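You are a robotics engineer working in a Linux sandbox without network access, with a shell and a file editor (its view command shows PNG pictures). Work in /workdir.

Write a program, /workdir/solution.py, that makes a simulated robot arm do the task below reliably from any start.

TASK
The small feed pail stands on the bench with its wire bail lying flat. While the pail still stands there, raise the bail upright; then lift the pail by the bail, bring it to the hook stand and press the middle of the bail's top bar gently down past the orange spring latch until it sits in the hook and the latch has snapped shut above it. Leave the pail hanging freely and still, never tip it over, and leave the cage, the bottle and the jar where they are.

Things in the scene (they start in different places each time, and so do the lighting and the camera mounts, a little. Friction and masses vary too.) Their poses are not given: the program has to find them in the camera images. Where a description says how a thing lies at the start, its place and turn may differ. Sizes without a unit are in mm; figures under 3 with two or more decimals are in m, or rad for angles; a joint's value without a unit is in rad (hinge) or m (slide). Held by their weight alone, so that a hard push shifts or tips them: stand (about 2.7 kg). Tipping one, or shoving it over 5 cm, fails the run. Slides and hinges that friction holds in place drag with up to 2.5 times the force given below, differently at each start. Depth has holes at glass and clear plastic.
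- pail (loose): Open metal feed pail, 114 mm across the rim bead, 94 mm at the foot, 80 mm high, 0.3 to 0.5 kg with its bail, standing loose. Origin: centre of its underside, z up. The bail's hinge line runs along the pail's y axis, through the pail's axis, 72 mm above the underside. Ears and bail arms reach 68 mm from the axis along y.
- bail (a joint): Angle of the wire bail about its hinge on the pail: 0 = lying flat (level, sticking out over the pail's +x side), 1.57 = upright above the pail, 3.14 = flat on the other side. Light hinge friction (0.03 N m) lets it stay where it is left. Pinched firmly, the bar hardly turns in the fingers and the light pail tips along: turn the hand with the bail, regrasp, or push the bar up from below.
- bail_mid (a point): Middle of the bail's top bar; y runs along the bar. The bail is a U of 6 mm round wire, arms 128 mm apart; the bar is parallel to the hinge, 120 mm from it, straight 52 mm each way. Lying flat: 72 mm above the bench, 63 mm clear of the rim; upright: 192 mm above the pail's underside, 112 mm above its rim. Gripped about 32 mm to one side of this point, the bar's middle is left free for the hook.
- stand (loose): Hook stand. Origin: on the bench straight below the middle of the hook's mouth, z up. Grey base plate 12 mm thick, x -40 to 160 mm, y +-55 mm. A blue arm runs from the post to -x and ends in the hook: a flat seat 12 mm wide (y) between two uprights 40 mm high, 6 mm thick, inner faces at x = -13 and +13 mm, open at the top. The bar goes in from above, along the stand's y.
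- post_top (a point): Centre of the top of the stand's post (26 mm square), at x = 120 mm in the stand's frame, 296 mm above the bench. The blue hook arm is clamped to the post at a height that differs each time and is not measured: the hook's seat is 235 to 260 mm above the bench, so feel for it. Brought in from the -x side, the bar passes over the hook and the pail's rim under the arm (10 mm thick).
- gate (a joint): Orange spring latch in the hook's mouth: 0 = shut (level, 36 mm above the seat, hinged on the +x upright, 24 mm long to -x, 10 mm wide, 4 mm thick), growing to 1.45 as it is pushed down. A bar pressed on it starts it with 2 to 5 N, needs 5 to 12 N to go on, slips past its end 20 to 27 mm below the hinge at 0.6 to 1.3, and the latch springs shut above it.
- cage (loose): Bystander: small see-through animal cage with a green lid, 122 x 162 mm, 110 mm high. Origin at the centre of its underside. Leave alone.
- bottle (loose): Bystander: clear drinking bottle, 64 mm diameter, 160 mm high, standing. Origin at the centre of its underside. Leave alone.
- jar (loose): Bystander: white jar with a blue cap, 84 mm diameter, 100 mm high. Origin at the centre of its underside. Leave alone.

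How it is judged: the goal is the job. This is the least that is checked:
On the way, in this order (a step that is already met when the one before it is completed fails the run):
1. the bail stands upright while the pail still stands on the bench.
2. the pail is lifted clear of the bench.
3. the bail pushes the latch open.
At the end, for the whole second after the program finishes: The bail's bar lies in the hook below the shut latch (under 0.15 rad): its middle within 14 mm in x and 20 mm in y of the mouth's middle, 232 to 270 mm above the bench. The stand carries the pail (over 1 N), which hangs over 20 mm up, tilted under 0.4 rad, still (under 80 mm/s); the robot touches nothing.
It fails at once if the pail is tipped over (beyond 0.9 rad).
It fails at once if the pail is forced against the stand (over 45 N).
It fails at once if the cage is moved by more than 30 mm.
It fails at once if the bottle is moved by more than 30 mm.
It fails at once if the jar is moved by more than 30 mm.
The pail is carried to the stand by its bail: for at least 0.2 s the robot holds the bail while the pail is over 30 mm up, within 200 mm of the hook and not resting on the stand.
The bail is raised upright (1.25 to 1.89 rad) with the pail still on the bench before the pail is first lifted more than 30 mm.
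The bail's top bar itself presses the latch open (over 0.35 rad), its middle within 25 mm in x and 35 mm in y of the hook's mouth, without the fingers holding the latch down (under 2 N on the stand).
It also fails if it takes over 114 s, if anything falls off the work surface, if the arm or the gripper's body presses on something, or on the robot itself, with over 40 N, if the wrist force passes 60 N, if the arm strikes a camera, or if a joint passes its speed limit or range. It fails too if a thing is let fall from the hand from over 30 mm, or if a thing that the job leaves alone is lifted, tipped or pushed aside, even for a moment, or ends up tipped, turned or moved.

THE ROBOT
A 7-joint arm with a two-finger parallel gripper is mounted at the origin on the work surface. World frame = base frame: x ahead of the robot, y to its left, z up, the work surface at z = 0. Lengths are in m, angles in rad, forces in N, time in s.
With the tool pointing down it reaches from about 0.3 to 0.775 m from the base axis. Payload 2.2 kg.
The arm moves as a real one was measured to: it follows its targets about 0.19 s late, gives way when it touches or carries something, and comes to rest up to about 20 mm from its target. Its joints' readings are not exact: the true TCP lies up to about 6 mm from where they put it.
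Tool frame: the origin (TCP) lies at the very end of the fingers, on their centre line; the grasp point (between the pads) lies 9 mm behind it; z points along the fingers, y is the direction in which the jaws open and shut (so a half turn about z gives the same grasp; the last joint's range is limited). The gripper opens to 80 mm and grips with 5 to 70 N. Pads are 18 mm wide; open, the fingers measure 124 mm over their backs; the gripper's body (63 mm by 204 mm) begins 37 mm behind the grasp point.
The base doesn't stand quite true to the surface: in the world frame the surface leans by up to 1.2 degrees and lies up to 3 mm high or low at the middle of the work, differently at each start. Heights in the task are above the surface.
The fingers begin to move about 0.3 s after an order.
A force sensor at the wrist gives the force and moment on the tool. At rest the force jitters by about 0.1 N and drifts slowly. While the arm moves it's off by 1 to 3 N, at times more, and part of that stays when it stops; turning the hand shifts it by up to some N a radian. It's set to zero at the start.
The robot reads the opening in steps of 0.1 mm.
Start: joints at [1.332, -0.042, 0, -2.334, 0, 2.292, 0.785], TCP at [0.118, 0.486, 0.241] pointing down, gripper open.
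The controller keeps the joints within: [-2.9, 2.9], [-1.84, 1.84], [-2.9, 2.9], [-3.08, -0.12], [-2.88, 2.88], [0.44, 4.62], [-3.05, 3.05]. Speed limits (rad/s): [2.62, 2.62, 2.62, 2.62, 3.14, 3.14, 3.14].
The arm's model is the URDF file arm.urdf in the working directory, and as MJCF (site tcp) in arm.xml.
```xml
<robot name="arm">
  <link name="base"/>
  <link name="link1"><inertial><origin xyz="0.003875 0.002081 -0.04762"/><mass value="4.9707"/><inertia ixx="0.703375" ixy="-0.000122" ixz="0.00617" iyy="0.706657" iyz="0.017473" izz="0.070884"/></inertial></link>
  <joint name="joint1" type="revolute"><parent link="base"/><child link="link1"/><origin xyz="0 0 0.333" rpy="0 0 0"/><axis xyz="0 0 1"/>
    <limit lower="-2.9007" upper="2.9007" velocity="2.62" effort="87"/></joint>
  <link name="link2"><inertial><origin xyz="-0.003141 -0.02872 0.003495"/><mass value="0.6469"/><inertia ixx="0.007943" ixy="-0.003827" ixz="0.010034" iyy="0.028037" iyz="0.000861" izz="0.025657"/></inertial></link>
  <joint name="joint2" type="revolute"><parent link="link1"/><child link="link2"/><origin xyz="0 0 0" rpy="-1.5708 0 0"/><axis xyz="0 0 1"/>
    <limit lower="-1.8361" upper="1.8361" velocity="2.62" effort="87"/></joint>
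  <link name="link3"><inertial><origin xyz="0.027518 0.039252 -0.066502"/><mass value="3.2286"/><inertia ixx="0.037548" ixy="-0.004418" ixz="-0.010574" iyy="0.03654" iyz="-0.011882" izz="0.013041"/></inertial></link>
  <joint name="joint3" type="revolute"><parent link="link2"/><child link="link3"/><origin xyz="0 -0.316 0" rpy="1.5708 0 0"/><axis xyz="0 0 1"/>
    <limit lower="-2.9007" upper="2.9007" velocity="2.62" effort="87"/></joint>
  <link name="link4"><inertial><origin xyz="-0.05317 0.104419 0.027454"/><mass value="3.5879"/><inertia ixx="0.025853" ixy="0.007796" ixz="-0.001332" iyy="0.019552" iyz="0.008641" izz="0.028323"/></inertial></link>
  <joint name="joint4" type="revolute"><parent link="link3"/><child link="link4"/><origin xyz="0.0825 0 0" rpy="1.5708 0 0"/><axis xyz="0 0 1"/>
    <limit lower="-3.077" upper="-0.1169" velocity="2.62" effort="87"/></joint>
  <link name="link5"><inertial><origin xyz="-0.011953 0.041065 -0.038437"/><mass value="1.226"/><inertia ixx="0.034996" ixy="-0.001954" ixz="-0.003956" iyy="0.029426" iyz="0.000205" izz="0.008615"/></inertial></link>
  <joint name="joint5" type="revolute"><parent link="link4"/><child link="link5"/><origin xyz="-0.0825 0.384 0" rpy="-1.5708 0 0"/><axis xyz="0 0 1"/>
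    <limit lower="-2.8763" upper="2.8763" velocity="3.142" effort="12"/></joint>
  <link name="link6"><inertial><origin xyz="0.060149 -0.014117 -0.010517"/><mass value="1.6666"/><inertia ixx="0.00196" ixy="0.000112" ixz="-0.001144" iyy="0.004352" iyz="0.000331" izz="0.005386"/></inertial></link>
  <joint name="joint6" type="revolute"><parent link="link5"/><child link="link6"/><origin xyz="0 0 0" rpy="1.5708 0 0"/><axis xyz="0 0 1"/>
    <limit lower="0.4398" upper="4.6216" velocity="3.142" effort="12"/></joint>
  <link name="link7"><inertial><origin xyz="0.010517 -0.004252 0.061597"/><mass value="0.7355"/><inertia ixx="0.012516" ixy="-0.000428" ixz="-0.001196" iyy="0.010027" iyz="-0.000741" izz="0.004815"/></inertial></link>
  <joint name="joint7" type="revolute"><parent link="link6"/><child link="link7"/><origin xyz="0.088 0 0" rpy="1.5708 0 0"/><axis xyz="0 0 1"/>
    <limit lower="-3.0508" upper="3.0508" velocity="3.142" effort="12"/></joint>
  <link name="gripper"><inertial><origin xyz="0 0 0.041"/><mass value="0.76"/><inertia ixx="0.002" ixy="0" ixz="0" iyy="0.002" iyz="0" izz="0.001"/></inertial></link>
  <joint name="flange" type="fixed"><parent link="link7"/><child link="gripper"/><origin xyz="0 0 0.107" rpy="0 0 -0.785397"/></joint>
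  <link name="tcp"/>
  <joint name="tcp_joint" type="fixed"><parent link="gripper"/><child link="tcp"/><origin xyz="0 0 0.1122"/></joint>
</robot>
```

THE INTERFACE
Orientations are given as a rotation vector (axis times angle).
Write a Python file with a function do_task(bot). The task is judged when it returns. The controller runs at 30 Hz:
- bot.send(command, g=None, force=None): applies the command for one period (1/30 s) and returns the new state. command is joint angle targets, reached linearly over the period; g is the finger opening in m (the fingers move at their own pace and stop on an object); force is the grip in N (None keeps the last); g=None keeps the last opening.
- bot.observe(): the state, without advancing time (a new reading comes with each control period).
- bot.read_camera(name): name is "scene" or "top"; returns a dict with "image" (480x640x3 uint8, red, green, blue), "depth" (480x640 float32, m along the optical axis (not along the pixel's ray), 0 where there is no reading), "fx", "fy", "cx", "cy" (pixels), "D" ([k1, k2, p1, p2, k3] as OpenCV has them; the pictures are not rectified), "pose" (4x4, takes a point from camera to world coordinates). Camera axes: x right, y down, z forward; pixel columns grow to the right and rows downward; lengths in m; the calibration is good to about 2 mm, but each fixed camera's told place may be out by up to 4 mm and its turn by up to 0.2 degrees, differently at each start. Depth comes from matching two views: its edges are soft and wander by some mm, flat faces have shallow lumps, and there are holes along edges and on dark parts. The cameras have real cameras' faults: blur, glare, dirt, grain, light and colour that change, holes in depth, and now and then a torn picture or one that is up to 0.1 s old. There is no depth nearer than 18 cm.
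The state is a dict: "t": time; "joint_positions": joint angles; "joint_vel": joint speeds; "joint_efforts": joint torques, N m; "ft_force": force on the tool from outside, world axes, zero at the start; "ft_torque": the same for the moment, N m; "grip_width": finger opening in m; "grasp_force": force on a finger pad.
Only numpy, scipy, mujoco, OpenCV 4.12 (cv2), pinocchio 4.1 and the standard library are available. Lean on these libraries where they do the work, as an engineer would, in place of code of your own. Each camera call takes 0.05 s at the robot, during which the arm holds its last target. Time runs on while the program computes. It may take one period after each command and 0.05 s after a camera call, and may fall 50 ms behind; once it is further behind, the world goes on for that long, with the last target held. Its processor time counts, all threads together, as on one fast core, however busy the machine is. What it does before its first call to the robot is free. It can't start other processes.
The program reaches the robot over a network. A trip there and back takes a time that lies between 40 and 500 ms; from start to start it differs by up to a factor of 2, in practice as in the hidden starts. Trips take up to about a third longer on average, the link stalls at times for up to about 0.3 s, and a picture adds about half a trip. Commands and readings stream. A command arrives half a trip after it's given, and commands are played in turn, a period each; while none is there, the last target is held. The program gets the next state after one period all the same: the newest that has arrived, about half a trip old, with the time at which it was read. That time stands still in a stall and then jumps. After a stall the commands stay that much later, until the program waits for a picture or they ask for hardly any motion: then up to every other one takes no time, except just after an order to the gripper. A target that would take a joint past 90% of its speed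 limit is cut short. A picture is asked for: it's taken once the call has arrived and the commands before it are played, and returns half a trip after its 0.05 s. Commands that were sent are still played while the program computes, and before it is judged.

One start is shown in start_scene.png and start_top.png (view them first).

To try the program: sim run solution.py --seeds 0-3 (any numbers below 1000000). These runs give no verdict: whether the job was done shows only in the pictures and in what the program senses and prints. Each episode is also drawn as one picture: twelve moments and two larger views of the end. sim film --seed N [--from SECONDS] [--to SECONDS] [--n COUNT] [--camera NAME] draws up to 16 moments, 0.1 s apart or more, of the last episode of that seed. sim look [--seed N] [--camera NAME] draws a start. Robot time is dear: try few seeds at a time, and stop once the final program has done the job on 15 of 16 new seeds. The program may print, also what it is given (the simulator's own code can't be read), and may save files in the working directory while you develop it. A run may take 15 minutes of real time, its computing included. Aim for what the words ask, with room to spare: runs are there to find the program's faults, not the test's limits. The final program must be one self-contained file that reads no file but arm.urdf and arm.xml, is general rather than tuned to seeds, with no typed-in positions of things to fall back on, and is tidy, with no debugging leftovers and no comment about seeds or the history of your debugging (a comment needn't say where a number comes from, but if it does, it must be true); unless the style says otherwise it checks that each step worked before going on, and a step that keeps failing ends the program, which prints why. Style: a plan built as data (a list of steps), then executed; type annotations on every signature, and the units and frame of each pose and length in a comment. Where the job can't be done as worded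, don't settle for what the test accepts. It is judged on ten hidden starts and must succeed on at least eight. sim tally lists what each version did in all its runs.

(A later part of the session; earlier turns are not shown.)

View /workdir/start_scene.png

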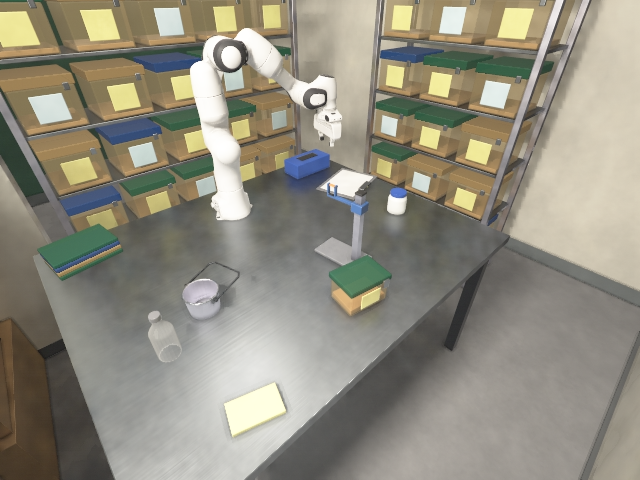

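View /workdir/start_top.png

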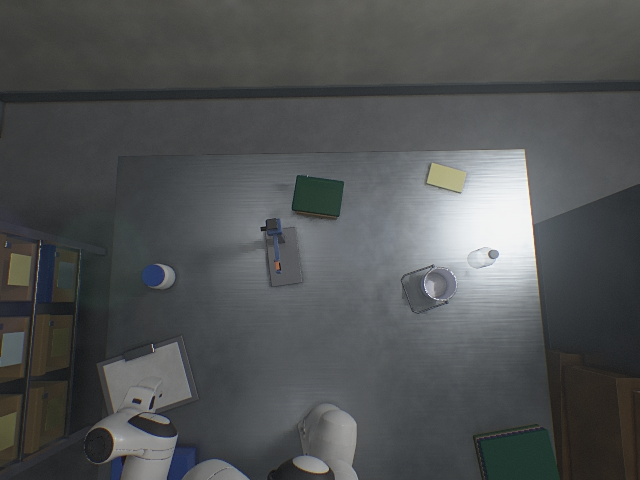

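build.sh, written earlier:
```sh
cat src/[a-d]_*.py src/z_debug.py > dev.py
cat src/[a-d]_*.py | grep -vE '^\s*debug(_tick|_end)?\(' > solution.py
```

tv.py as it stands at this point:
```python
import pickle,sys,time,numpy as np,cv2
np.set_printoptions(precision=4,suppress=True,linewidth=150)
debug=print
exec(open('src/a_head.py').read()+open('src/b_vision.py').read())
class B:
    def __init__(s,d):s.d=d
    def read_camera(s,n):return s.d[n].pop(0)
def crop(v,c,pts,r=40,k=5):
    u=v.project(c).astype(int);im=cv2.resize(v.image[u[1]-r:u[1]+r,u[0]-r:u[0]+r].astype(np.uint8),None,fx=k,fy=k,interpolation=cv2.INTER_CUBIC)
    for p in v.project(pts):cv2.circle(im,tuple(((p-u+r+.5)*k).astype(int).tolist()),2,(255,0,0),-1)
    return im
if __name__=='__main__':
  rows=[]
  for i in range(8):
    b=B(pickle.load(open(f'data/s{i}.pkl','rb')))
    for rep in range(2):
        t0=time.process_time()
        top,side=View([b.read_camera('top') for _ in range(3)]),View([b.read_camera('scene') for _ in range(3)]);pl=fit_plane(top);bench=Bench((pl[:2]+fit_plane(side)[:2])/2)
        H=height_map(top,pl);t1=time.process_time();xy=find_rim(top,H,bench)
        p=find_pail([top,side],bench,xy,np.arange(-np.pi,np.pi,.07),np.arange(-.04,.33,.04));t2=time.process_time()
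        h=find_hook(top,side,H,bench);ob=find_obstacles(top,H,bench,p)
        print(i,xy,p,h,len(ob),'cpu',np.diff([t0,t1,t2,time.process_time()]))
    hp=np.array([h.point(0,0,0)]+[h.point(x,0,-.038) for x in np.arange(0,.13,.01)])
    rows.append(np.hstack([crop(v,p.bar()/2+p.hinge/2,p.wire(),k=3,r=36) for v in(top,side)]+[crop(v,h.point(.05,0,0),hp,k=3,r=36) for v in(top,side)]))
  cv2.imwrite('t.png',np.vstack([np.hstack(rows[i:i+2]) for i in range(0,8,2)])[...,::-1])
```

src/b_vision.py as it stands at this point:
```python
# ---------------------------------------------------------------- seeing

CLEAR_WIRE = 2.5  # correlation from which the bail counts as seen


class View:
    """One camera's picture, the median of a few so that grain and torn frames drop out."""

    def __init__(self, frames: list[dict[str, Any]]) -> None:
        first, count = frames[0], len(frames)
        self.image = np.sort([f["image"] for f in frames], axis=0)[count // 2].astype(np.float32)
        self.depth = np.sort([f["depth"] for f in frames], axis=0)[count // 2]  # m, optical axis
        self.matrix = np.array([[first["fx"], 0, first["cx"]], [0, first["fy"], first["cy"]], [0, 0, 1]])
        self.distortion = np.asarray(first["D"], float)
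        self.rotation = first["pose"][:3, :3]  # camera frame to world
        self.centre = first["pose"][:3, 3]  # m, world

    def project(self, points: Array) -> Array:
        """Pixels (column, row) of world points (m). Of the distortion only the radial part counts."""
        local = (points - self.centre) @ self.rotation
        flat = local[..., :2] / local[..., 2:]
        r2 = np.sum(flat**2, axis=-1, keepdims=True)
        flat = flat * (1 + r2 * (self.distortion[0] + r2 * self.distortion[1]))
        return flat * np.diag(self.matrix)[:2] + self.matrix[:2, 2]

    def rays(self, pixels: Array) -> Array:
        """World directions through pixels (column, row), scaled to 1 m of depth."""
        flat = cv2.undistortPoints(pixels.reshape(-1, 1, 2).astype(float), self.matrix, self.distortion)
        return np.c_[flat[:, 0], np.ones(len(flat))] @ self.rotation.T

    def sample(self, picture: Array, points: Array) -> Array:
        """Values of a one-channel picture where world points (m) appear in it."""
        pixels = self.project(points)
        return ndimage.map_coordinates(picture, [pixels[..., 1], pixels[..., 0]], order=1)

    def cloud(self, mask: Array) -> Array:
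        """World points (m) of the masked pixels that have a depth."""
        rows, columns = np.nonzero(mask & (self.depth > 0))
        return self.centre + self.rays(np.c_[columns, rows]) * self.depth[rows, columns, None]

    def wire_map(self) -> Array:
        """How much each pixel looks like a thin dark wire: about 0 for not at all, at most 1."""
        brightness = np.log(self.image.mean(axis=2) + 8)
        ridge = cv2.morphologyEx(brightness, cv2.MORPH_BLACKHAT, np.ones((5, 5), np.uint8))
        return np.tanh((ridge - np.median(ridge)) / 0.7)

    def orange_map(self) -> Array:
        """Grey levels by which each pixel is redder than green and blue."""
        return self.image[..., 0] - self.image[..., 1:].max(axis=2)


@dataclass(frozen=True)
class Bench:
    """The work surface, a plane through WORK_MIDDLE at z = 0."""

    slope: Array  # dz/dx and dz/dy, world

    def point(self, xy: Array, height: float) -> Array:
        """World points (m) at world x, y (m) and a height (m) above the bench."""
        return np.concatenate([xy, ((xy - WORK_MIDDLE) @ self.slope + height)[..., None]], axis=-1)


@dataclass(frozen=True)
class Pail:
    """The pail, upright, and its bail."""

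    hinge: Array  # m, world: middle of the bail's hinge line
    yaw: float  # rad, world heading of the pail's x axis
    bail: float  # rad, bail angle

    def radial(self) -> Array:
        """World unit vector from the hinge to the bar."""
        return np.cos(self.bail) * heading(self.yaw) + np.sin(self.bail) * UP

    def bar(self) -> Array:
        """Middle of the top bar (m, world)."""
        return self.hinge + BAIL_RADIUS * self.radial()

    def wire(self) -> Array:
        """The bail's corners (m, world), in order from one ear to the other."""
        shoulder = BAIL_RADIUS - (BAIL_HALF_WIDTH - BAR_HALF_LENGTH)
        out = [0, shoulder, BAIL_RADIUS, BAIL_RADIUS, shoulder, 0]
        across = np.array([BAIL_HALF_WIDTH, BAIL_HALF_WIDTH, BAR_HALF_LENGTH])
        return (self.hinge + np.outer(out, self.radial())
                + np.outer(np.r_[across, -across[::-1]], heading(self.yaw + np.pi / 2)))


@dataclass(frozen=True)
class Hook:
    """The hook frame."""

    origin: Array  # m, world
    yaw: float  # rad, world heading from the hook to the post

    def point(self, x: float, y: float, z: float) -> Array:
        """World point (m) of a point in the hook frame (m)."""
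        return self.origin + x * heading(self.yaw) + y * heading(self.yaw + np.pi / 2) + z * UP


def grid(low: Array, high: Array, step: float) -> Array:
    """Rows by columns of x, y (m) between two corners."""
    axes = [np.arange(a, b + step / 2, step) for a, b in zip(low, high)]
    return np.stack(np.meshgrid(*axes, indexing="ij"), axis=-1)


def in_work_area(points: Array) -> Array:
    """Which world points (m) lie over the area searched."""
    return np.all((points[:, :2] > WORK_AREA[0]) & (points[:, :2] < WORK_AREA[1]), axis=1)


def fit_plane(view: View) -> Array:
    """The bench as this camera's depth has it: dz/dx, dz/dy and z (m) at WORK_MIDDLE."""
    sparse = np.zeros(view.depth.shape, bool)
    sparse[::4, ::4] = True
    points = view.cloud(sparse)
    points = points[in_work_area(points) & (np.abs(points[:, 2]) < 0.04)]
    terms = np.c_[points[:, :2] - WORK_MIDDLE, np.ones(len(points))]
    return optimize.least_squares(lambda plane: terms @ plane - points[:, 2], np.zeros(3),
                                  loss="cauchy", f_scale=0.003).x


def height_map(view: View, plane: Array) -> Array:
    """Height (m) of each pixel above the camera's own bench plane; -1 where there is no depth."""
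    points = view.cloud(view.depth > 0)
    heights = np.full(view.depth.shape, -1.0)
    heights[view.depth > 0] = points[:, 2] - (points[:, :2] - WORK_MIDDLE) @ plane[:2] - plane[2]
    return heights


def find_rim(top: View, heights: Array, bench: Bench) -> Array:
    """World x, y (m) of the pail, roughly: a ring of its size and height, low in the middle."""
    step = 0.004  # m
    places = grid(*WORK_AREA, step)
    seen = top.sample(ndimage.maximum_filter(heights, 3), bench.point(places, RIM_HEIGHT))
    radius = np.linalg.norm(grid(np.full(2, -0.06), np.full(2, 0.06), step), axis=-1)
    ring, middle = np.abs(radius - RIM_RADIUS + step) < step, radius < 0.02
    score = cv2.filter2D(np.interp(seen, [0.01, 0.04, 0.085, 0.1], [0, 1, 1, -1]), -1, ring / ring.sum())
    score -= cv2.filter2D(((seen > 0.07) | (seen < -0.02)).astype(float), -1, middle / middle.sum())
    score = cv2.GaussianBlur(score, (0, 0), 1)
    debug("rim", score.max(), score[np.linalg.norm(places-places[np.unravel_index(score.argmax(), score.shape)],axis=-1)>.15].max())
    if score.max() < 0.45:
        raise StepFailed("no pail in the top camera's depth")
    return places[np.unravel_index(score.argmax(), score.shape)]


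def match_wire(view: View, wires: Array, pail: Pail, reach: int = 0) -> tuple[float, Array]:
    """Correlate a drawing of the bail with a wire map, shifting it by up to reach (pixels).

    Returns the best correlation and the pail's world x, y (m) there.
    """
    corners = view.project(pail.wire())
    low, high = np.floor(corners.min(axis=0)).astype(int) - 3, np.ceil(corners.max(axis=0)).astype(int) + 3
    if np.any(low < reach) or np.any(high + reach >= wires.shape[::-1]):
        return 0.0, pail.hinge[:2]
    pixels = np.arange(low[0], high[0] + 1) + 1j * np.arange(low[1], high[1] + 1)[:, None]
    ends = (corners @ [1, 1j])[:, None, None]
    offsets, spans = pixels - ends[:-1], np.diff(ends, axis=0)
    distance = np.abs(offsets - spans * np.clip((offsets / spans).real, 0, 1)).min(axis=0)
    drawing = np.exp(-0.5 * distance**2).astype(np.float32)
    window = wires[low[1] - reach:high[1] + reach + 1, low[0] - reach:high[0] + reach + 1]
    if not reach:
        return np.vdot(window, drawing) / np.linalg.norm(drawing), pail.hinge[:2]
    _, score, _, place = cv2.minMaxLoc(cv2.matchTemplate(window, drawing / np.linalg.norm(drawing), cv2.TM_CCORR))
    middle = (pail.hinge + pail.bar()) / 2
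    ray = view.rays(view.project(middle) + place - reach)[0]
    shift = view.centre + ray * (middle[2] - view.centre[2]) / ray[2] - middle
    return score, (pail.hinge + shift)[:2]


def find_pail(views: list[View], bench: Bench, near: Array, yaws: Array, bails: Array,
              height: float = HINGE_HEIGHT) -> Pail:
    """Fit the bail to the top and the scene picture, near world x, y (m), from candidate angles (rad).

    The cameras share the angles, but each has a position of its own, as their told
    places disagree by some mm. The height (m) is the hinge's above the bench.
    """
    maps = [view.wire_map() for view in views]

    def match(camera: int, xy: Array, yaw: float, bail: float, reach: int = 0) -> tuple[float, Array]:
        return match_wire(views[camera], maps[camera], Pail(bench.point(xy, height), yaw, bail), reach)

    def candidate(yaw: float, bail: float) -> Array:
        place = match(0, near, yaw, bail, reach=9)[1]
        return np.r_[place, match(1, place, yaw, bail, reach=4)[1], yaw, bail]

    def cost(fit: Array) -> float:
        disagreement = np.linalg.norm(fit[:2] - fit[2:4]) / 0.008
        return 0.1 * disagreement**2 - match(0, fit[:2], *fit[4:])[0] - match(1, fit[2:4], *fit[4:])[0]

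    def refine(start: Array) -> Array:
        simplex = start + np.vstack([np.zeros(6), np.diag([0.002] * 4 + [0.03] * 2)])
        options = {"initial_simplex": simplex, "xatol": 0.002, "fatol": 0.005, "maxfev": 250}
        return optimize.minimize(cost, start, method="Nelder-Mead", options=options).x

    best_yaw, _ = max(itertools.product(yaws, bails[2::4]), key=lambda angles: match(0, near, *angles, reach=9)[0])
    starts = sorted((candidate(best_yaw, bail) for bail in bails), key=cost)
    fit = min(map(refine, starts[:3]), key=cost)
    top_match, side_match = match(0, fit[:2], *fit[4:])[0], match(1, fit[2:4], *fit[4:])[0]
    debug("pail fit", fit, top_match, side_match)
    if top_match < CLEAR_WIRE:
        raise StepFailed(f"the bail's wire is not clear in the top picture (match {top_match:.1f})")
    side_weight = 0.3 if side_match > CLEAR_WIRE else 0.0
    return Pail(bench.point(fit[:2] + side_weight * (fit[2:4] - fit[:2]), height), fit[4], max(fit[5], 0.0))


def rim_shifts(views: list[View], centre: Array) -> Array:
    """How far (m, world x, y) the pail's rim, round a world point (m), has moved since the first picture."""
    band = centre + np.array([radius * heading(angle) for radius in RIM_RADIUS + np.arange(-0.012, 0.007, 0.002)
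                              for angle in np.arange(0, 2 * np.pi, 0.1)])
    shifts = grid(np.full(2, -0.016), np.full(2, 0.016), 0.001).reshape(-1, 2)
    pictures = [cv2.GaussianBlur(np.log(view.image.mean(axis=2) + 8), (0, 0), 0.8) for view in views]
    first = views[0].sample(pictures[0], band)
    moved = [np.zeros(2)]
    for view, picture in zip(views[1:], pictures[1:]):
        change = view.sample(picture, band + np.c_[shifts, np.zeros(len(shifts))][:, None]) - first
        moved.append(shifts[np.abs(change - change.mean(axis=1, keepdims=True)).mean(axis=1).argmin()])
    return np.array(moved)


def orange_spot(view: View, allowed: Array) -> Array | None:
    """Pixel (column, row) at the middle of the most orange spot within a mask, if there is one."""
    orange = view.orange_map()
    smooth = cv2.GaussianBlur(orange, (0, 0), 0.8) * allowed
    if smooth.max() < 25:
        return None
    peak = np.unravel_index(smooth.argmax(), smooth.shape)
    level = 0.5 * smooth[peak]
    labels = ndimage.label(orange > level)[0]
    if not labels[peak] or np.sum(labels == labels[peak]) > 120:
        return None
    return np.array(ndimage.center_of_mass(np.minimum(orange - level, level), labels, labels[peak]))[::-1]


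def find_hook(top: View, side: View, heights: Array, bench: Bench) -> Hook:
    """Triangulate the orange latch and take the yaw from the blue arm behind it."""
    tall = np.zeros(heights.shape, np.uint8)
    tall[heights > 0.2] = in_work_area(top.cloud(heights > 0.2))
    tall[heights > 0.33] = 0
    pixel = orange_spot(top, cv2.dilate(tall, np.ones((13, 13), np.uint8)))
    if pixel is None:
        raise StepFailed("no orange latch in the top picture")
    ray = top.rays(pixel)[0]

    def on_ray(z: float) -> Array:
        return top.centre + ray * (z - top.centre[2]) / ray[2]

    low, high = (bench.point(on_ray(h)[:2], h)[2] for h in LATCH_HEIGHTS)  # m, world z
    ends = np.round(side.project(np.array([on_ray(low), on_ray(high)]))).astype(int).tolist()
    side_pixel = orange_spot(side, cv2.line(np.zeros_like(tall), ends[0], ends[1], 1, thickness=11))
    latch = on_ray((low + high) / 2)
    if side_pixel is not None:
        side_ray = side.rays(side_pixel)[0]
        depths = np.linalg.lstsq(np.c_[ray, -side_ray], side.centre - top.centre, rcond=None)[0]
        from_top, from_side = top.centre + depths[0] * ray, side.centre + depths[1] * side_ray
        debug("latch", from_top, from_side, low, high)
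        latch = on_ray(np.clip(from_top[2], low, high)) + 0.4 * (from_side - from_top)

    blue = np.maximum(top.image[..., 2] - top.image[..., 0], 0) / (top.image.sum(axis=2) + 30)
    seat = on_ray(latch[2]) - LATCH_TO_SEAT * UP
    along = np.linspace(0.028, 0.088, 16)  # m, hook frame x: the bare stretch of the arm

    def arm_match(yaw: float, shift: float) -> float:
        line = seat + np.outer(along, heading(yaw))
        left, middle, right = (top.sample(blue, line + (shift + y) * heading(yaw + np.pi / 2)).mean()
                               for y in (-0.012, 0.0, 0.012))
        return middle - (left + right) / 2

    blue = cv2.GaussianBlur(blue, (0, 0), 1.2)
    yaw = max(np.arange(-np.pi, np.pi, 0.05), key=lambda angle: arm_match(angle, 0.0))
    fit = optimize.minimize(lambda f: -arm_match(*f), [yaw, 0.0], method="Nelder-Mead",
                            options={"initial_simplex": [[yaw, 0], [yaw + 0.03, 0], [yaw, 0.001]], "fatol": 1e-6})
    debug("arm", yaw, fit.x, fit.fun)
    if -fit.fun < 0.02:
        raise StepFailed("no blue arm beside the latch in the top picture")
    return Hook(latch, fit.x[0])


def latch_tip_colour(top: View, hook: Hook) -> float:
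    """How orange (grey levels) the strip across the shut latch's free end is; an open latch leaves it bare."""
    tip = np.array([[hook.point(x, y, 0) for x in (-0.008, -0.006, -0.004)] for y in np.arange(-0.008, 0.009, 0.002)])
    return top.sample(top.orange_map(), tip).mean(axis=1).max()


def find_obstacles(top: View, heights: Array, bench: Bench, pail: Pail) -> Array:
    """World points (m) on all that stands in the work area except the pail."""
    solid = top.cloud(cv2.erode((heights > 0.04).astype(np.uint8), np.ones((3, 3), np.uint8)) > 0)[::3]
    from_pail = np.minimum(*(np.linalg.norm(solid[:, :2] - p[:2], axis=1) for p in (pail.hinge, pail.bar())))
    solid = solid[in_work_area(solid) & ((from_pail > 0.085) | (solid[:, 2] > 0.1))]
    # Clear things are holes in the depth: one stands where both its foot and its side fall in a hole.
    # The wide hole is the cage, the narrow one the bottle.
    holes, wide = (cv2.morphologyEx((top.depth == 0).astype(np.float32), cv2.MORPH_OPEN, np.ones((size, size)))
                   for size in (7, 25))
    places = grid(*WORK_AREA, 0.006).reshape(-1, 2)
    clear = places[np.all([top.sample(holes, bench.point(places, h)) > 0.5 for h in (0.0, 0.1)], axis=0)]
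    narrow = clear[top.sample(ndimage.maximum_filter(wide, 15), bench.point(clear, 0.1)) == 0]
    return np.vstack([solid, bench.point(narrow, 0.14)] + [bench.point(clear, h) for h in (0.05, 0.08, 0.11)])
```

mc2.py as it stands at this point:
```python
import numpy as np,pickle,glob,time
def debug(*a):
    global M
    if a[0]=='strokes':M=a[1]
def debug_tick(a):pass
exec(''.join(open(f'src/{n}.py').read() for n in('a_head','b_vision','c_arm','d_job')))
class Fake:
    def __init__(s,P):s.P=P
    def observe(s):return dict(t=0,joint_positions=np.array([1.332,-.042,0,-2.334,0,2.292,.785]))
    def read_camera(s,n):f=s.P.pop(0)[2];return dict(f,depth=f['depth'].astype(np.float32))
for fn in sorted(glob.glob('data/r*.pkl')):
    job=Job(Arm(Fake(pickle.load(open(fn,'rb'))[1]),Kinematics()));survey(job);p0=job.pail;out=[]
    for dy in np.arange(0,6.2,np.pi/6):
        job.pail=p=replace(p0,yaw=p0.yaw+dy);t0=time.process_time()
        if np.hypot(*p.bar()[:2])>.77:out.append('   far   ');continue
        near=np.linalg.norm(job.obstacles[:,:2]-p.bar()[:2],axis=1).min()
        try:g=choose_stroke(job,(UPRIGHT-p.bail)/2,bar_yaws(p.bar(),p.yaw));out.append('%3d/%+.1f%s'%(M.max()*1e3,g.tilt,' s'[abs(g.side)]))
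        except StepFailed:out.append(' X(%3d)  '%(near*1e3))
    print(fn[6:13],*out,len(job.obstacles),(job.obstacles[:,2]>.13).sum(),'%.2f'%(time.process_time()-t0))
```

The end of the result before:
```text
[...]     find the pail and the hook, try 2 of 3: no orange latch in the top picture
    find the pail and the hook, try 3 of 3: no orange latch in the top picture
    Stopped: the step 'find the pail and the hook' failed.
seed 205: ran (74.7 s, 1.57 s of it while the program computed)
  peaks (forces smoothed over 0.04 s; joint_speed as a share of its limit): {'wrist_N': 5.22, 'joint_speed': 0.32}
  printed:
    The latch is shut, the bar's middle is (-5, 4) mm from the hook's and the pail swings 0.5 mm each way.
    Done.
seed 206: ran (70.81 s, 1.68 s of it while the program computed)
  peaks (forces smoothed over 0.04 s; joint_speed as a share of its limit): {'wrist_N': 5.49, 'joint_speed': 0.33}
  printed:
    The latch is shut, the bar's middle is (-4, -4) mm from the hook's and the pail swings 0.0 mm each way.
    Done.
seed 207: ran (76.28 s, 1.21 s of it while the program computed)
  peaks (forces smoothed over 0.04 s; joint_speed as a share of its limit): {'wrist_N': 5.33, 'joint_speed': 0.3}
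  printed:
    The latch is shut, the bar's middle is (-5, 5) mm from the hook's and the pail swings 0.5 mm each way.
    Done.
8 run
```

```bash
cd /workdir; sim run dev.py --seeds 204 | grep -E "log|pail fit"; f=$(ls -t data/r*.pkl | head -1); cat > v6.py <<'E'
from tv import *
L,P=pickle.load(open(sys.argv[1],'rb'))
F=[dict(f,depth=f['depth'].astype(np.float32)) for n,t,f in P[:6]];top,side=View(F[:3]),View(F[3:])
pl=fit_plane(top);H=height_map(top,pl);c=top.cloud((H>.2)&(H<.33));c=c[in_work_area(c)].mean(0);print(c)
col=cv2.applyColorMap(np.clip((H+.02)/.35*255,0,255).astype(np.uint8),cv2.COLORMAP_TURBO)[...,::-1].copy();col[H==-1]=0
a=[crop(v,c,np.zeros((0,3)),r=48,k=5) for v in(top,side)];o=top.orange_map();u=top.project(c).astype(int);print(o[u[1]-48:u[1]+48,u[0]-48:u[0]+48].max());top.image=col
cv2.imwrite('t.png',np.hstack(a+[crop(top,c,np.zeros((0,3)),r=48,k=5)])[...,::-1])
E
python v6.py $f
```

View /workdir/t.png

```text
    pail fit [ 0.5388 -0.1266  0.5349 -0.1241 -1.8213  0.0671] 10.0382 4.7053
    pail fit [ 0.5388 -0.1265  0.5351 -0.1241 -1.8213  0.0686] 9.9905 4.6978
    pail fit [ 0.5387 -0.1266  0.535  -0.124  -1.8205  0.0666] 10.0917 4.7099
    log 0.36436
[0.6686 0.1808 0.2609]
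27.0
```

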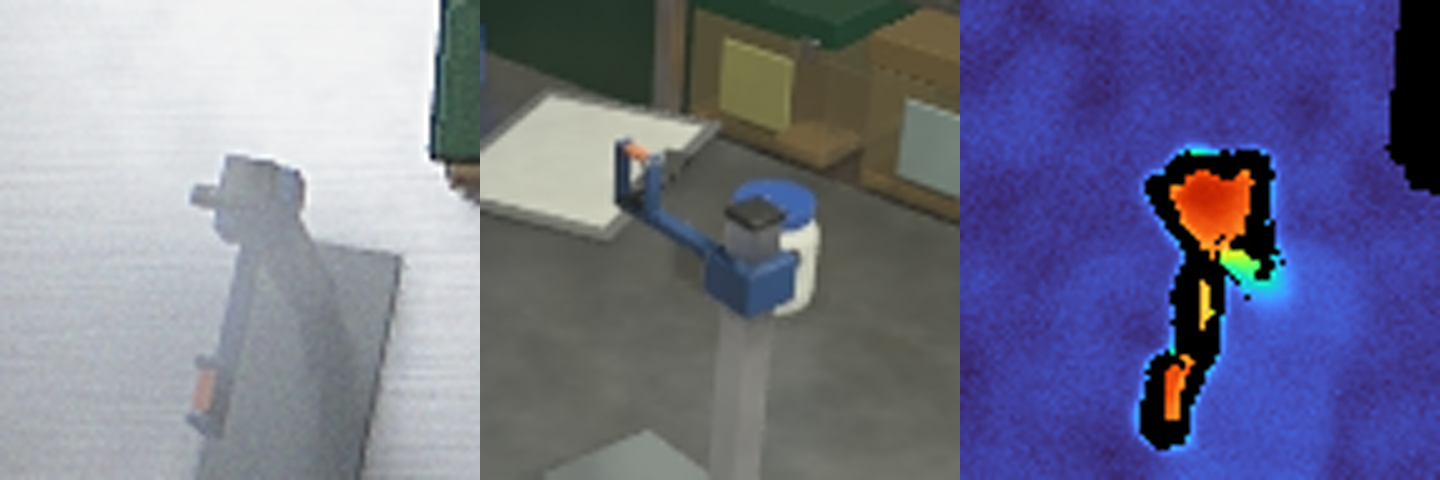

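```bash
cd /workdir; python - <<'E'
s=open('src/b_vision.py').read()
s=s.replace('''def orange_spot(view: View, allowed: Array) -> Array | None:
    """Pixel (column, row) at the middle of the most orange spot within a mask, if there is one."""
    orange = view.orange_map()
''','''def orange_spot(view: View, allowed: Array, faintest: float) -> Array | None:
    """Middle (column, row) of the most orange spot in a mask, if it stands out by faintest (grey levels)."""
    if not allowed.any():
        return None
    orange = view.orange_map() - np.median(view.orange_map()[allowed > 0])
''').replace("smooth.max() < 25","smooth.max() < faintest")
s=s.replace("np.ones((13, 13), np.uint8)))","np.ones((13, 13), np.uint8)), faintest=8)").replace("thickness=11))","thickness=11), faintest=20)")
s=s.replace("blue = np.maximum(top.image[..., 2] - top.image[..., 0], 0) /","blue = (top.image[..., 2] - top.image[..., 0]) /").replace("-fit.fun < 0.02","-fit.fun < 0.003")
s=s.replace('''    if top_match < CLEAR_WIRE:
        raise StepFailed(f"the bail's wire is not clear in the top picture (match {top_match:.1f})")
    side_weight = 0.3 if side_match > CLEAR_WIRE else 0.0
''','''    if top_match + side_match < CLEAR_WIRE:
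        raise StepFailed(f"the bail's wire is not clear in the pictures ({top_match:.1f} and {side_match:.1f})")
    side_weight = np.clip(side_match / (2 * top_match + side_match), 0.0, 0.4)
''').replace("CLEAR_WIRE = 2.5  # correlation from which","CLEAR_WIRE = 4.5  # correlation, summed over the two cameras, from which")
s=s.replace('''    return top.sample(top.orange_map(), tip).mean(axis=1).max()''','''    across = top.sample(top.orange_map(), tip).mean(axis=1)
    return across.max() - across.min()''').replace('"""How orange (grey levels) the strip across the shut latch\'s free end is; an open latch leaves it bare."""','"""By how much (grey levels) orange stands out where the shut latch\'s free end lies."""').replace("np.arange(-0.008, 0.009, 0.002)])","np.arange(-0.016, 0.017, 0.002)])")
open('src/b_vision.py','w').write(s)
E
cat > hz.py <<'E'
import numpy as np,pickle,glob,time
D={}
def debug(*a):D[a[0]]=a[1:]
def debug_tick(a):pass
exec(''.join(open(f'src/{n}.py').read() for n in('a_head','b_vision','c_arm','d_job')))
rng=np.random.default_rng(0)
class Fake:
    def __init__(s,P,hz):s.P=list(P);s.hz=hz
    def observe(s):return dict(t=0,joint_positions=np.array([1.332,-.042,0,-2.334,0,2.292,.785]))
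    def read_camera(s,n):
        f=s.P.pop(0)[2];a=s.hz.get(n,0);im=f['image']*(1-a)+a*np.array([175,168,160])+rng.normal(size=f['image'].shape)*3*a
        return dict(f,image=im.clip(0,255).astype(np.uint8),depth=f['depth'].astype(np.float32))
for fn in sorted(glob.glob('data/r*.pkl')):
    P=pickle.load(open(fn,'rb'))[1];out=[];ref=None
    for hz in({}, {'top':.78},{'scene':.78}):
        job=Job(Arm(Fake(P,hz),Kinematics()));D.clear()
        try:survey(job)
        except StepFailed as e:out.append(str(e));continue
        if ref is None:ref=job;out.append('yaw %+.3f arm %.3f or %2.0f L%d'%(job.hook.yaw,-D['arm'][2],job.latch_orange,'latch' in D))
        else:out.append('bar %4.1f dyaw %+.2f hook %4.1f %+.2f m %.1f %.1f L%d'%(np.linalg.norm(job.pail.bar()-ref.pail.bar())*1e3,job.pail.yaw-ref.pail.yaw,np.linalg.norm(job.hook.origin-ref.hook.origin)*1e3,job.hook.yaw-ref.hook.yaw,*D['pail fit'][1:],'latch' in D))
    print(fn[6:13],' | '.join(out))
E
OMP_NUM_THREADS=1 python hz.py
```

```text
Traceback (most recent call last):
  File "/workdir/hz.py", line 17, in <module>
    try:survey(job)
        ~~~~~~^^^^^
  File "<string>", line 679, in survey
  File "/workdir/hz.py", line 3, in debug
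    def debug(*a):D[a[0]]=a[1:]
                  ~^^^^^^
  File "<string>", line 24, in __hash__
TypeError: unhashable type: 'numpy.ndarray'
```

```bash
cd /workdir; sed -i 's/D\[a\[0\]\]=a/D[str(a[0])]=a/' hz.py; OMP_NUM_THREADS=1 python hz.py
```

```text
0.34689 yaw +0.228 arm 0.170 or 68 L1 | bar  1.3 dyaw +0.00 hook  0.3 -0.01 m 2.5 3.8 L1 | bar  1.3 dyaw -0.00 hook  5.0 +0.00 m 11.2 0.3 L0
0.35733 yaw -0.275 arm 0.148 or 67 L1 | bar  1.4 dyaw -0.01 hook  0.6 -0.01 m 2.2 5.2 L1 | bar  1.7 dyaw +0.00 hook 10.0 -0.00 m 10.3 0.9 L0
0.35868 yaw -0.293 arm 0.115 or 64 L1 | bar  0.9 dyaw +0.00 hook  0.3 +0.00 m 1.9 7.1 L1 | bar  2.5 dyaw +0.00 hook  3.7 +0.00 m 6.9 1.1 L0
0.36373 yaw -0.311 arm 0.125 or 85 L1 | bar  1.9 dyaw -0.00 hook  0.2 +0.02 m 2.1 3.6 L1 | bar  1.9 dyaw +0.00 hook  5.0 -0.00 m 10.6 0.7 L0
0.36436 yaw -0.144 arm 0.017 or 38 L1 | no orange latch in the top picture | bar  2.6 dyaw -0.01 hook  6.0 -0.00 m 10.0 0.6 L0
0.36748 yaw -0.359 arm 0.130 or 61 L1 | bar  0.5 dyaw +0.00 hook  2.0 +0.02 m 1.1 7.5 L1 | bar  1.1 dyaw -0.00 hook 12.9 +0.00 m 9.9 1.1 L0
0.37005 yaw +0.125 arm 0.143 or 82 L0 | bar  2.5 dyaw -0.00 hook  0.6 -0.00 m 1.5 4.9 L0 | bar  1.9 dyaw +0.00 hook  0.0 +0.00 m 9.7 0.8 L0
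0.37230 yaw -0.353 arm 0.147 or 94 L1 | bar  2.2 dyaw +0.01 hook  0.4 -0.01 m 1.8 4.9 L1 | bar  1.0 dyaw -0.00 hook  8.1 -0.01 m 9.0 1.2 L0
0.37838 yaw +0.178 arm 0.144 or 77 L1 | bar  2.1 dyaw -0.01 hook  0.4 +0.00 m 1.8 6.9 L1 | bar  4.9 dyaw +0.01 hook 12.9 -0.00 m 10.2 1.4 L0
0.38043 yaw -0.272 arm 0.154 or 89 L1 | bar  1.3 dyaw -0.01 hook  0.4 -0.00 m 2.2 7.4 L1 | bar  0.8 dyaw +0.00 hook 12.1 +0.00 m 10.8 1.7 L0
0.38663 yaw -0.040 arm 0.127 or 91 L1 | bar  2.2 dyaw -0.01 hook  0.2 -0.01 m 1.8 5.4 L1 | bar  2.9 dyaw +0.00 hook  5.3 +0.00 m 9.5 1.2 L0
0.39025 yaw +0.325 arm 0.146 or 91 L1 | bar  1.1 dyaw +0.00 hook  0.4 +0.01 m 2.0 6.4 L1 | bar  3.2 dyaw -0.00 hook 12.9 -0.00 m 7.4 1.4 L0
0.40376 yaw -0.098 arm 0.147 or 58 L1 | bar  1.0 dyaw -0.00 hook  0.7 +0.01 m 1.6 5.3 L1 | bar  0.5 dyaw +0.00 hook  9.3 -0.00 m 10.3 0.7 L0
0.41287 yaw -0.391 arm 0.130 or 53 L1 | bar  0.9 dyaw +0.00 hook  0.9 +0.02 m 1.5 6.2 L1 | bar  0.9 dyaw -0.00 hook 12.7 +0.00 m 8.9 1.2 L0
0.41812 yaw +0.262 arm 0.149 or 96 L1 | bar  0.4 dyaw -0.00 hook  0.2 -0.00 m 1.6 8.4 L1 | bar  1.4 dyaw +0.00 hook  3.5 +0.00 m 8.3 1.9 L0
0.42018 yaw -0.134 arm 0.158 or 72 L1 | bar  0.9 dyaw +0.00 hook  0.3 -0.00 m 2.0 7.6 L1 | bar  2.0 dyaw -0.00 hook  4.9 -0.00 m 10.9 1.9 L0
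```

```bash
cd /workdir; sh build.sh; grep -n -i "debug\|seed" solution.py; awk 'length>120' solution.py; md5sum solution.py; sim run dev.py --seeds 204 | tail -14;  sim run solution.py --seeds 300-307 | grep -v drawn
```

```text
2a7b66ee6ce5f6ee1404a82b2e68c58f  solution.py
    -- feel for the hook 45.2417
    touch 0.0051 -0.0126
    -- press the bar past the latch 52.675
    seated 7.5323 0.0385 3.0943 0.0006 [-0.0046  0.0001 -0.0349]
    -- release the pail 62.2417
    -- check that the pail hangs 68.5417
    orange 37.7158 37.5871
    pail fit [ 0.5739  0.1965  0.5745  0.1969 -0.1728  1.5807] 3.0506 6.6996
    hang -0.0031 0.0001 [[0.0, 0.0, 0.0, 0.0, 0.0], [0.0, 0.0, 0.0, 0.0, 0.0]]
    The latch is shut, the bar's middle is (-3, 0) mm from the hook's and the pail swings 0.0 mm each way.
    Done.
    log 0.36436
seed 204 drawn, picture: /workdir/pics/film_46_204.png
1 run
seed 300: ran (78.98 s, 1.97 s of it while the program computed)
  peaks (forces smoothed over 0.04 s; joint_speed as a share of its limit): {'wrist_N': 5.41, 'joint_speed': 0.32}
  printed:
    check that the pail hangs, try 1 of 4: the pail swings 4 mm each way
    The latch is shut, the bar's middle is (-3, 10) mm from the hook's and the pail swings 2.0 mm each way.
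    Done.
seed 301: ran (71.45 s, 1.24 s of it while the program computed)
  peaks (forces smoothed over 0.04 s; joint_speed as a share of its limit): {'wrist_N': 5.49, 'joint_speed': 0.44}
  printed:
    The latch is shut, the bar's middle is (-5, 0) mm from the hook's and the pail swings 0.0 mm each way.
    Done.
seed 302: ran (68.93 s, 1.48 s of it while the program computed)
  peaks (forces smoothed over 0.04 s; joint_speed as a share of its limit): {'wrist_N': 5.42, 'joint_speed': 0.42}
  printed:
    The latch is shut, the bar's middle is (-3, 4) mm from the hook's and the pail swings 0.0 mm each way.
    Done.
seed 303: ran (67.23 s, 1.07 s of it while the program computed)
  peaks (forces smoothed over 0.04 s; joint_speed as a share of its limit): {'wrist_N': 4.94, 'joint_speed': 0.43}
  printed:
    The latch is shut, the bar's middle is (-4, 5) mm from the hook's and the pail swings 0.0 mm each way.
    Done.
seed 304: ran (69.98 s, 1.49 s of it while the program computed)
  peaks (forces smoothed over 0.04 s; joint_speed as a share of its limit): {'wrist_N': 5.34, 'joint_speed': 0.31}
  printed:
    The latch is shut, the bar's middle is (-4, 1) mm from the hook's and the pail swings 1.1 mm each way.
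    Done.
seed 305: ran (67.36 s, 1.32 s of it while the program computed)
  peaks (forces smoothed over 0.04 s; joint_speed as a share of its limit): {'wrist_N': 5.49, 'joint_speed': 0.48}
  printed:
    The latch is shut, the bar's middle is (-3, 4) mm from the hook's and the pail swings 0.0 mm each way.
    Done.
seed 306: ran (68.42 s, 1.43 s of it while the program computed)
  peaks (forces smoothed over 0.04 s; joint_speed as a share of its limit): {'wrist_N': 5.37, 'joint_speed': 0.4}
  printed:
    The latch is shut, the bar's middle is (-5, 4) mm from the hook's and the pail swings 0.0 mm each way.
    Done.
seed 307: ran (69.58 s, 1.42 s of it while the program computed)
  peaks (forces smoothed over 0.04 s; joint_speed as a share of its limit): {'wrist_N': 5.61, 'joint_speed': 0.34}
  printed:
    The latch is shut, the bar's middle is (-3, 2) mm from the hook's and the pail swings 0.0 mm each way.
    Done.
8 run
```

```bash
cd /workdir; sim run solution.py --seeds 308-315 | grep -v drawn; sim tally solution.py
python - <<'E'
import cv2,glob,numpy as np
T=[];S=[]
for s in range(300,316):
    im=cv2.imread(sorted(glob.glob(f'pics/film_*_{s}.png'))[-1])
    a=cv2.resize(im[675:,600:][110:350,90:450],(450,300),interpolation=cv2.INTER_CUBIC);cv2.putText(a,str(s),(5,20),0,.6,(0,0,255),2);T.append(a)
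    b=im[0:225,0:300];e=im[450:675,900:1200];d=cv2.absdiff(b,e)[55:175,45:225];S.append(cv2.resize(np.clip(d*3.,0,255).astype(np.uint8),(450,300)))
for n,A in(('t',T),('s',S)):cv2.imwrite(n+'.png',np.vstack([np.hstack(A[i:i+4]) for i in range(0,16,4)]))
E
```

View /workdir/t.png

View /workdir/s.png

```text
seed 308: ran (71.19 s, 1.88 s of it while the program computed)
  peaks (forces smoothed over 0.04 s; joint_speed as a share of its limit): {'wrist_N': 4.91, 'joint_speed': 0.43}
  printed:
    The latch is shut, the bar's middle is (-5, 3) mm from the hook's and the pail swings 0.0 mm each way.
    Done.
seed 309: ran (68.58 s, 1.49 s of it while the program computed)
  peaks (forces smoothed over 0.04 s; joint_speed as a share of its limit): {'wrist_N': 5.41, 'joint_speed': 0.41}
  printed:
    The latch is shut, the bar's middle is (-3, -6) mm from the hook's and the pail swings 2.0 mm each way.
    Done.
seed 310: ran (71.45 s, 1.57 s of it while the program computed)
  peaks (forces smoothed over 0.04 s; joint_speed as a share of its limit): {'wrist_N': 5.37, 'joint_speed': 0.35}
  printed:
    The latch is shut, the bar's middle is (-5, -4) mm from the hook's and the pail swings 0.7 mm each way.
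    Done.
seed 311: ran (76.64 s, 1.24 s of it while the program computed)
  peaks (forces smoothed over 0.04 s; joint_speed as a share of its limit): {'wrist_N': 5.04, 'joint_speed': 0.43}
  printed:
    The latch is shut, the bar's middle is (-4, -5) mm from the hook's and the pail swings 0.5 mm each way.
    Done.
seed 312: ran (73.21 s, 1.33 s of it while the program computed)
  peaks (forces smoothed over 0.04 s; joint_speed as a share of its limit): {'wrist_N': 5.43, 'joint_speed': 0.38}
  printed:
    The latch is shut, the bar's middle is (-6, 1) mm from the hook's and the pail swings 0.0 mm each way.
    Done.
seed 313: ran (70.33 s, 1.26 s of it while the program computed)
  peaks (forces smoothed over 0.04 s; joint_speed as a share of its limit): {'wrist_N': 5.3, 'joint_speed': 0.37}
  printed:
    The latch is shut, the bar's middle is (-3, -5) mm from the hook's and the pail swings 0.0 mm each way.
    Done.
seed 314: ran (69.79 s, 1.44 s of it while the program computed)
  peaks (forces smoothed over 0.04 s; joint_speed as a share of its limit): {'wrist_N': 5.5, 'joint_speed': 0.39}
  printed:
    The latch is shut, the bar's middle is (-3, 6) mm from the hook's and the pail swings 0.0 mm each way.
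    Done.
seed 315: ran (73.35 s, 1.28 s of it while the program computed)
  peaks (forces smoothed over 0.04 s; joint_speed as a share of its limit): {'wrist_N': 5.15, 'joint_speed': 0.32}
  printed:
    The latch is shut, the bar's middle is (-6, 4) mm from the hook's and the pail swings 0.5 mm each way.
    Done.
8 run
versions 1-4: 13 runs
version 5, dev.py: 4 runs, on seeds 1-2,4-5; peak wrist force 6 N, highest fall 0 mm, largest shift of a thing to be left alone 0 mm
version 6, dev.py: 6 runs, on seeds 6-11; peak wrist force 5 N, highest fall 0 mm, largest shift of a thing to be left alone 0 mm
version 7, fault.py: 1 runs, on seeds 12; peak wrist force 16 N, highest fall 0 mm, largest shift of a thing to be left alone 0 mm
version 8, fault.py: 1 runs, on seeds 12; peak wrist force 15 N, highest fall 0 mm, largest shift of a thing to be left alone 0 mm
version 9, solution.py: 8 runs, on seeds 100-107; peak wrist force 6 N, highest fall 0 mm, largest shift of a thing to be left alone 0 mm
version 10, dev.py: 1 runs, on seeds 103; peak wrist force 2 N, highest fall 0 mm, largest shift of a thing to be left alone 0 mm
version 11, dev.py: 1 runs, on seeds 103; peak wrist force 5 N, highest fall 0 mm, largest shift of a thing to be left alone 0 mm
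version 12, fault.py: 1 runs, on seeds 13; peak wrist force 5 N, highest fall 0 mm, largest shift of a thing to be left alone 0 mm
version 13, solution.py: 8 runs, on seeds 200-207; peak wrist force 6 N, highest fall 0 mm, largest shift of a thing to be left alone 0 mm
version 14, dev.py: 1 runs, on seeds 204; peak wrist force 0 N, highest fall 0 mm, largest shift of a thing to be left alone 0 mm
version 15, dev.py: 1 runs, on seeds 204; peak wrist force 6 N, highest fall 0 mm, largest shift of a thing to be left alone 0 mm
version 16, solution.py as it stands: 16 runs, on seeds 300-315; peak wrist force 6 N, highest fall 0 mm, largest shift of a thing to be left alone 0 mm
```

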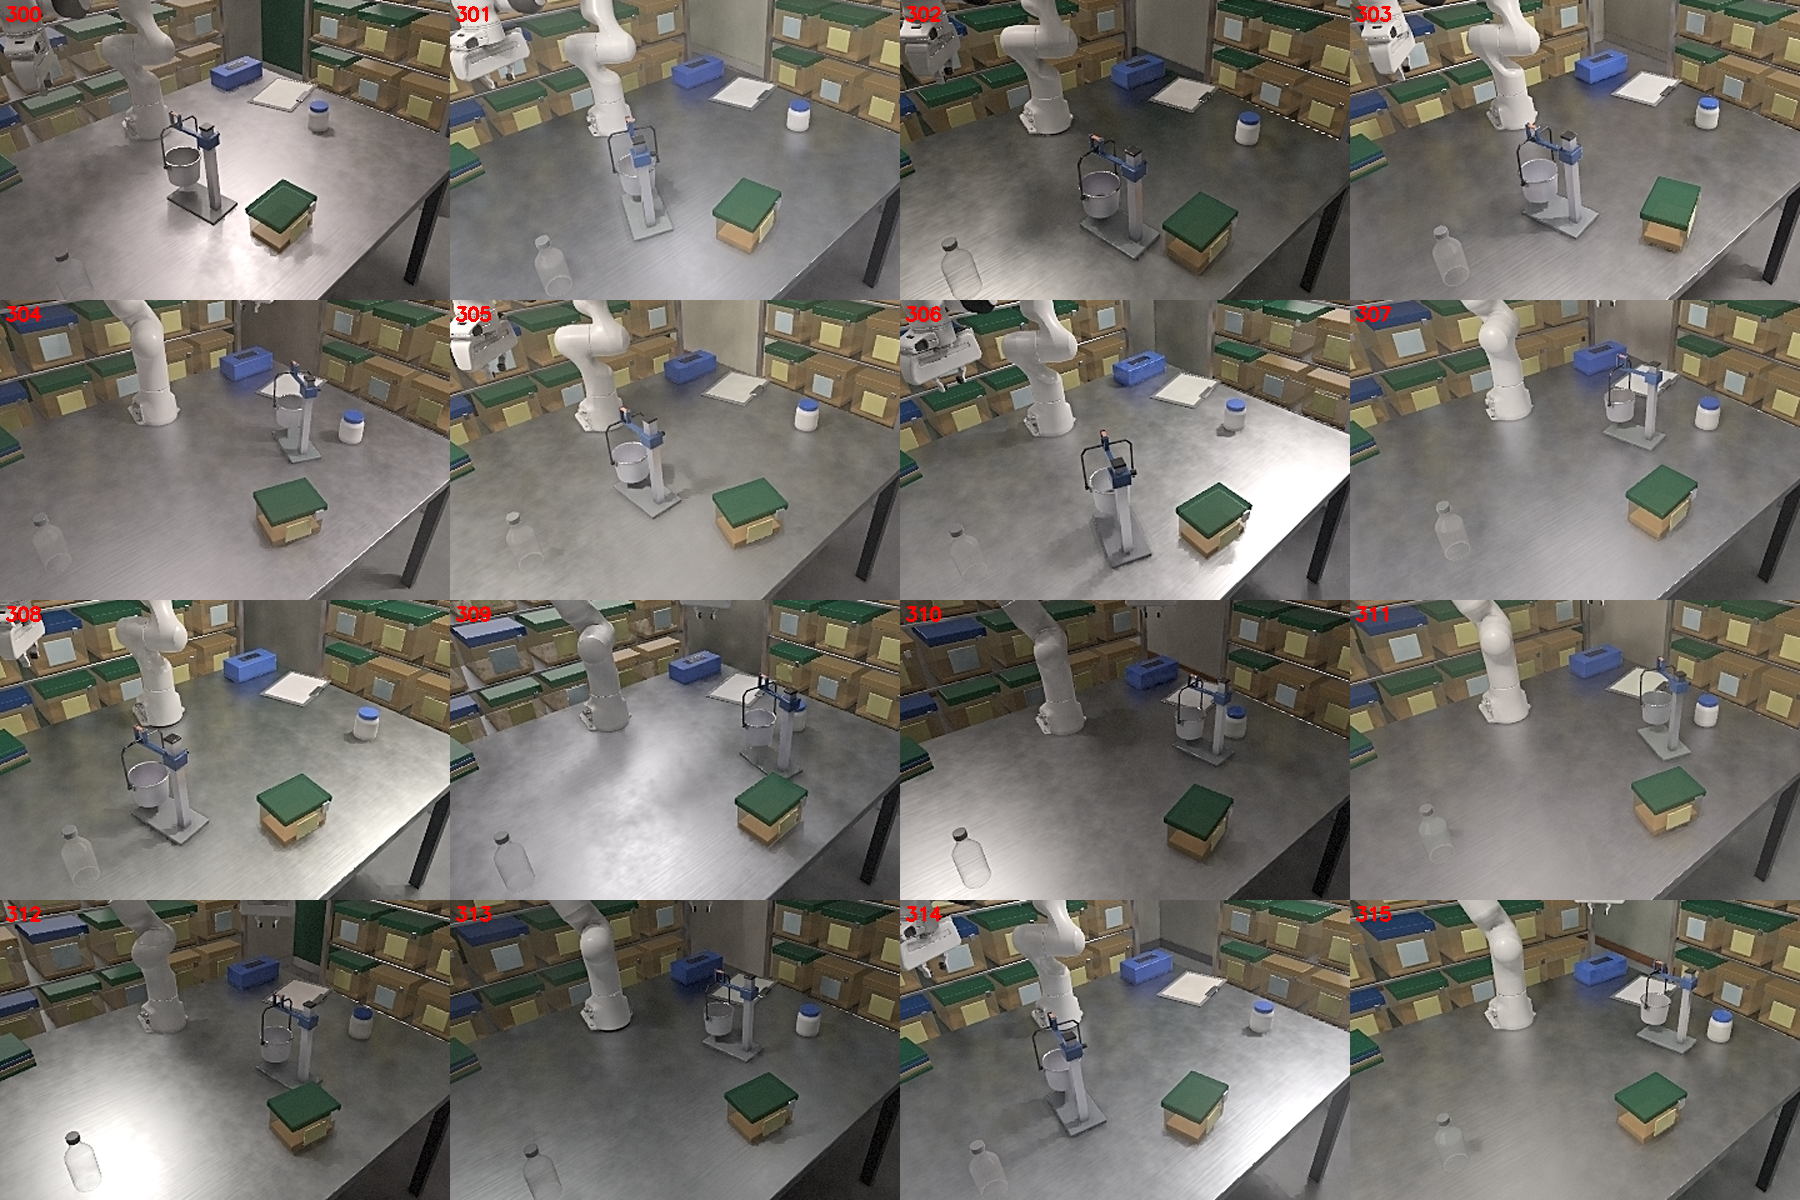

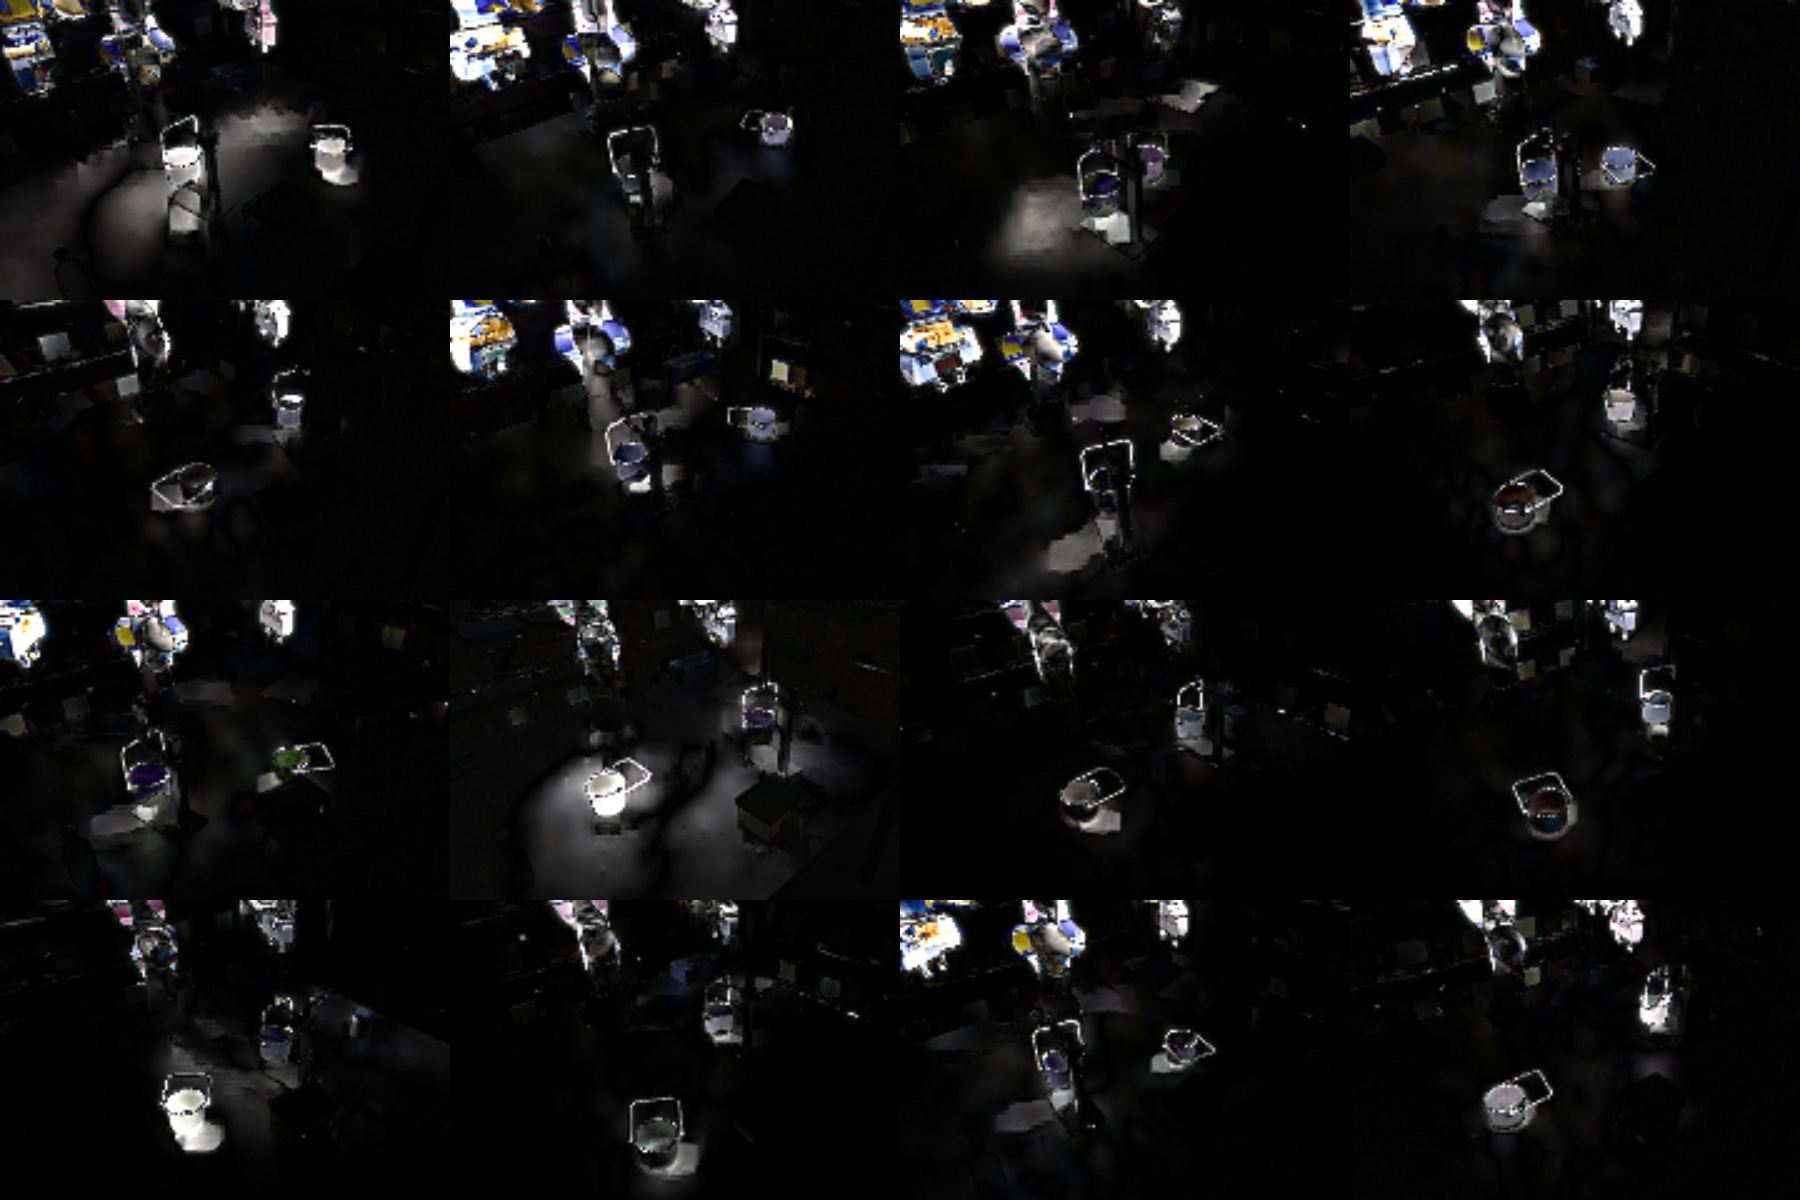

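```bash
cd /workdir; rm -rf data __pycache__; mkdir -p dev; mv src build.sh mc?.txt p.png s.png t.png dev/; for f in *.py; do [ $f = solution.py ] || mv $f dev/; done; md5sum solution.py; ls; wc -l solution.py
```

```text
2a7b66ee6ce5f6ee1404a82b2e68c58f  solution.py
arm.urdf
arm.xml
dev
pics
solution.py
start_scene.png
start_top.png
999 solution.py
```

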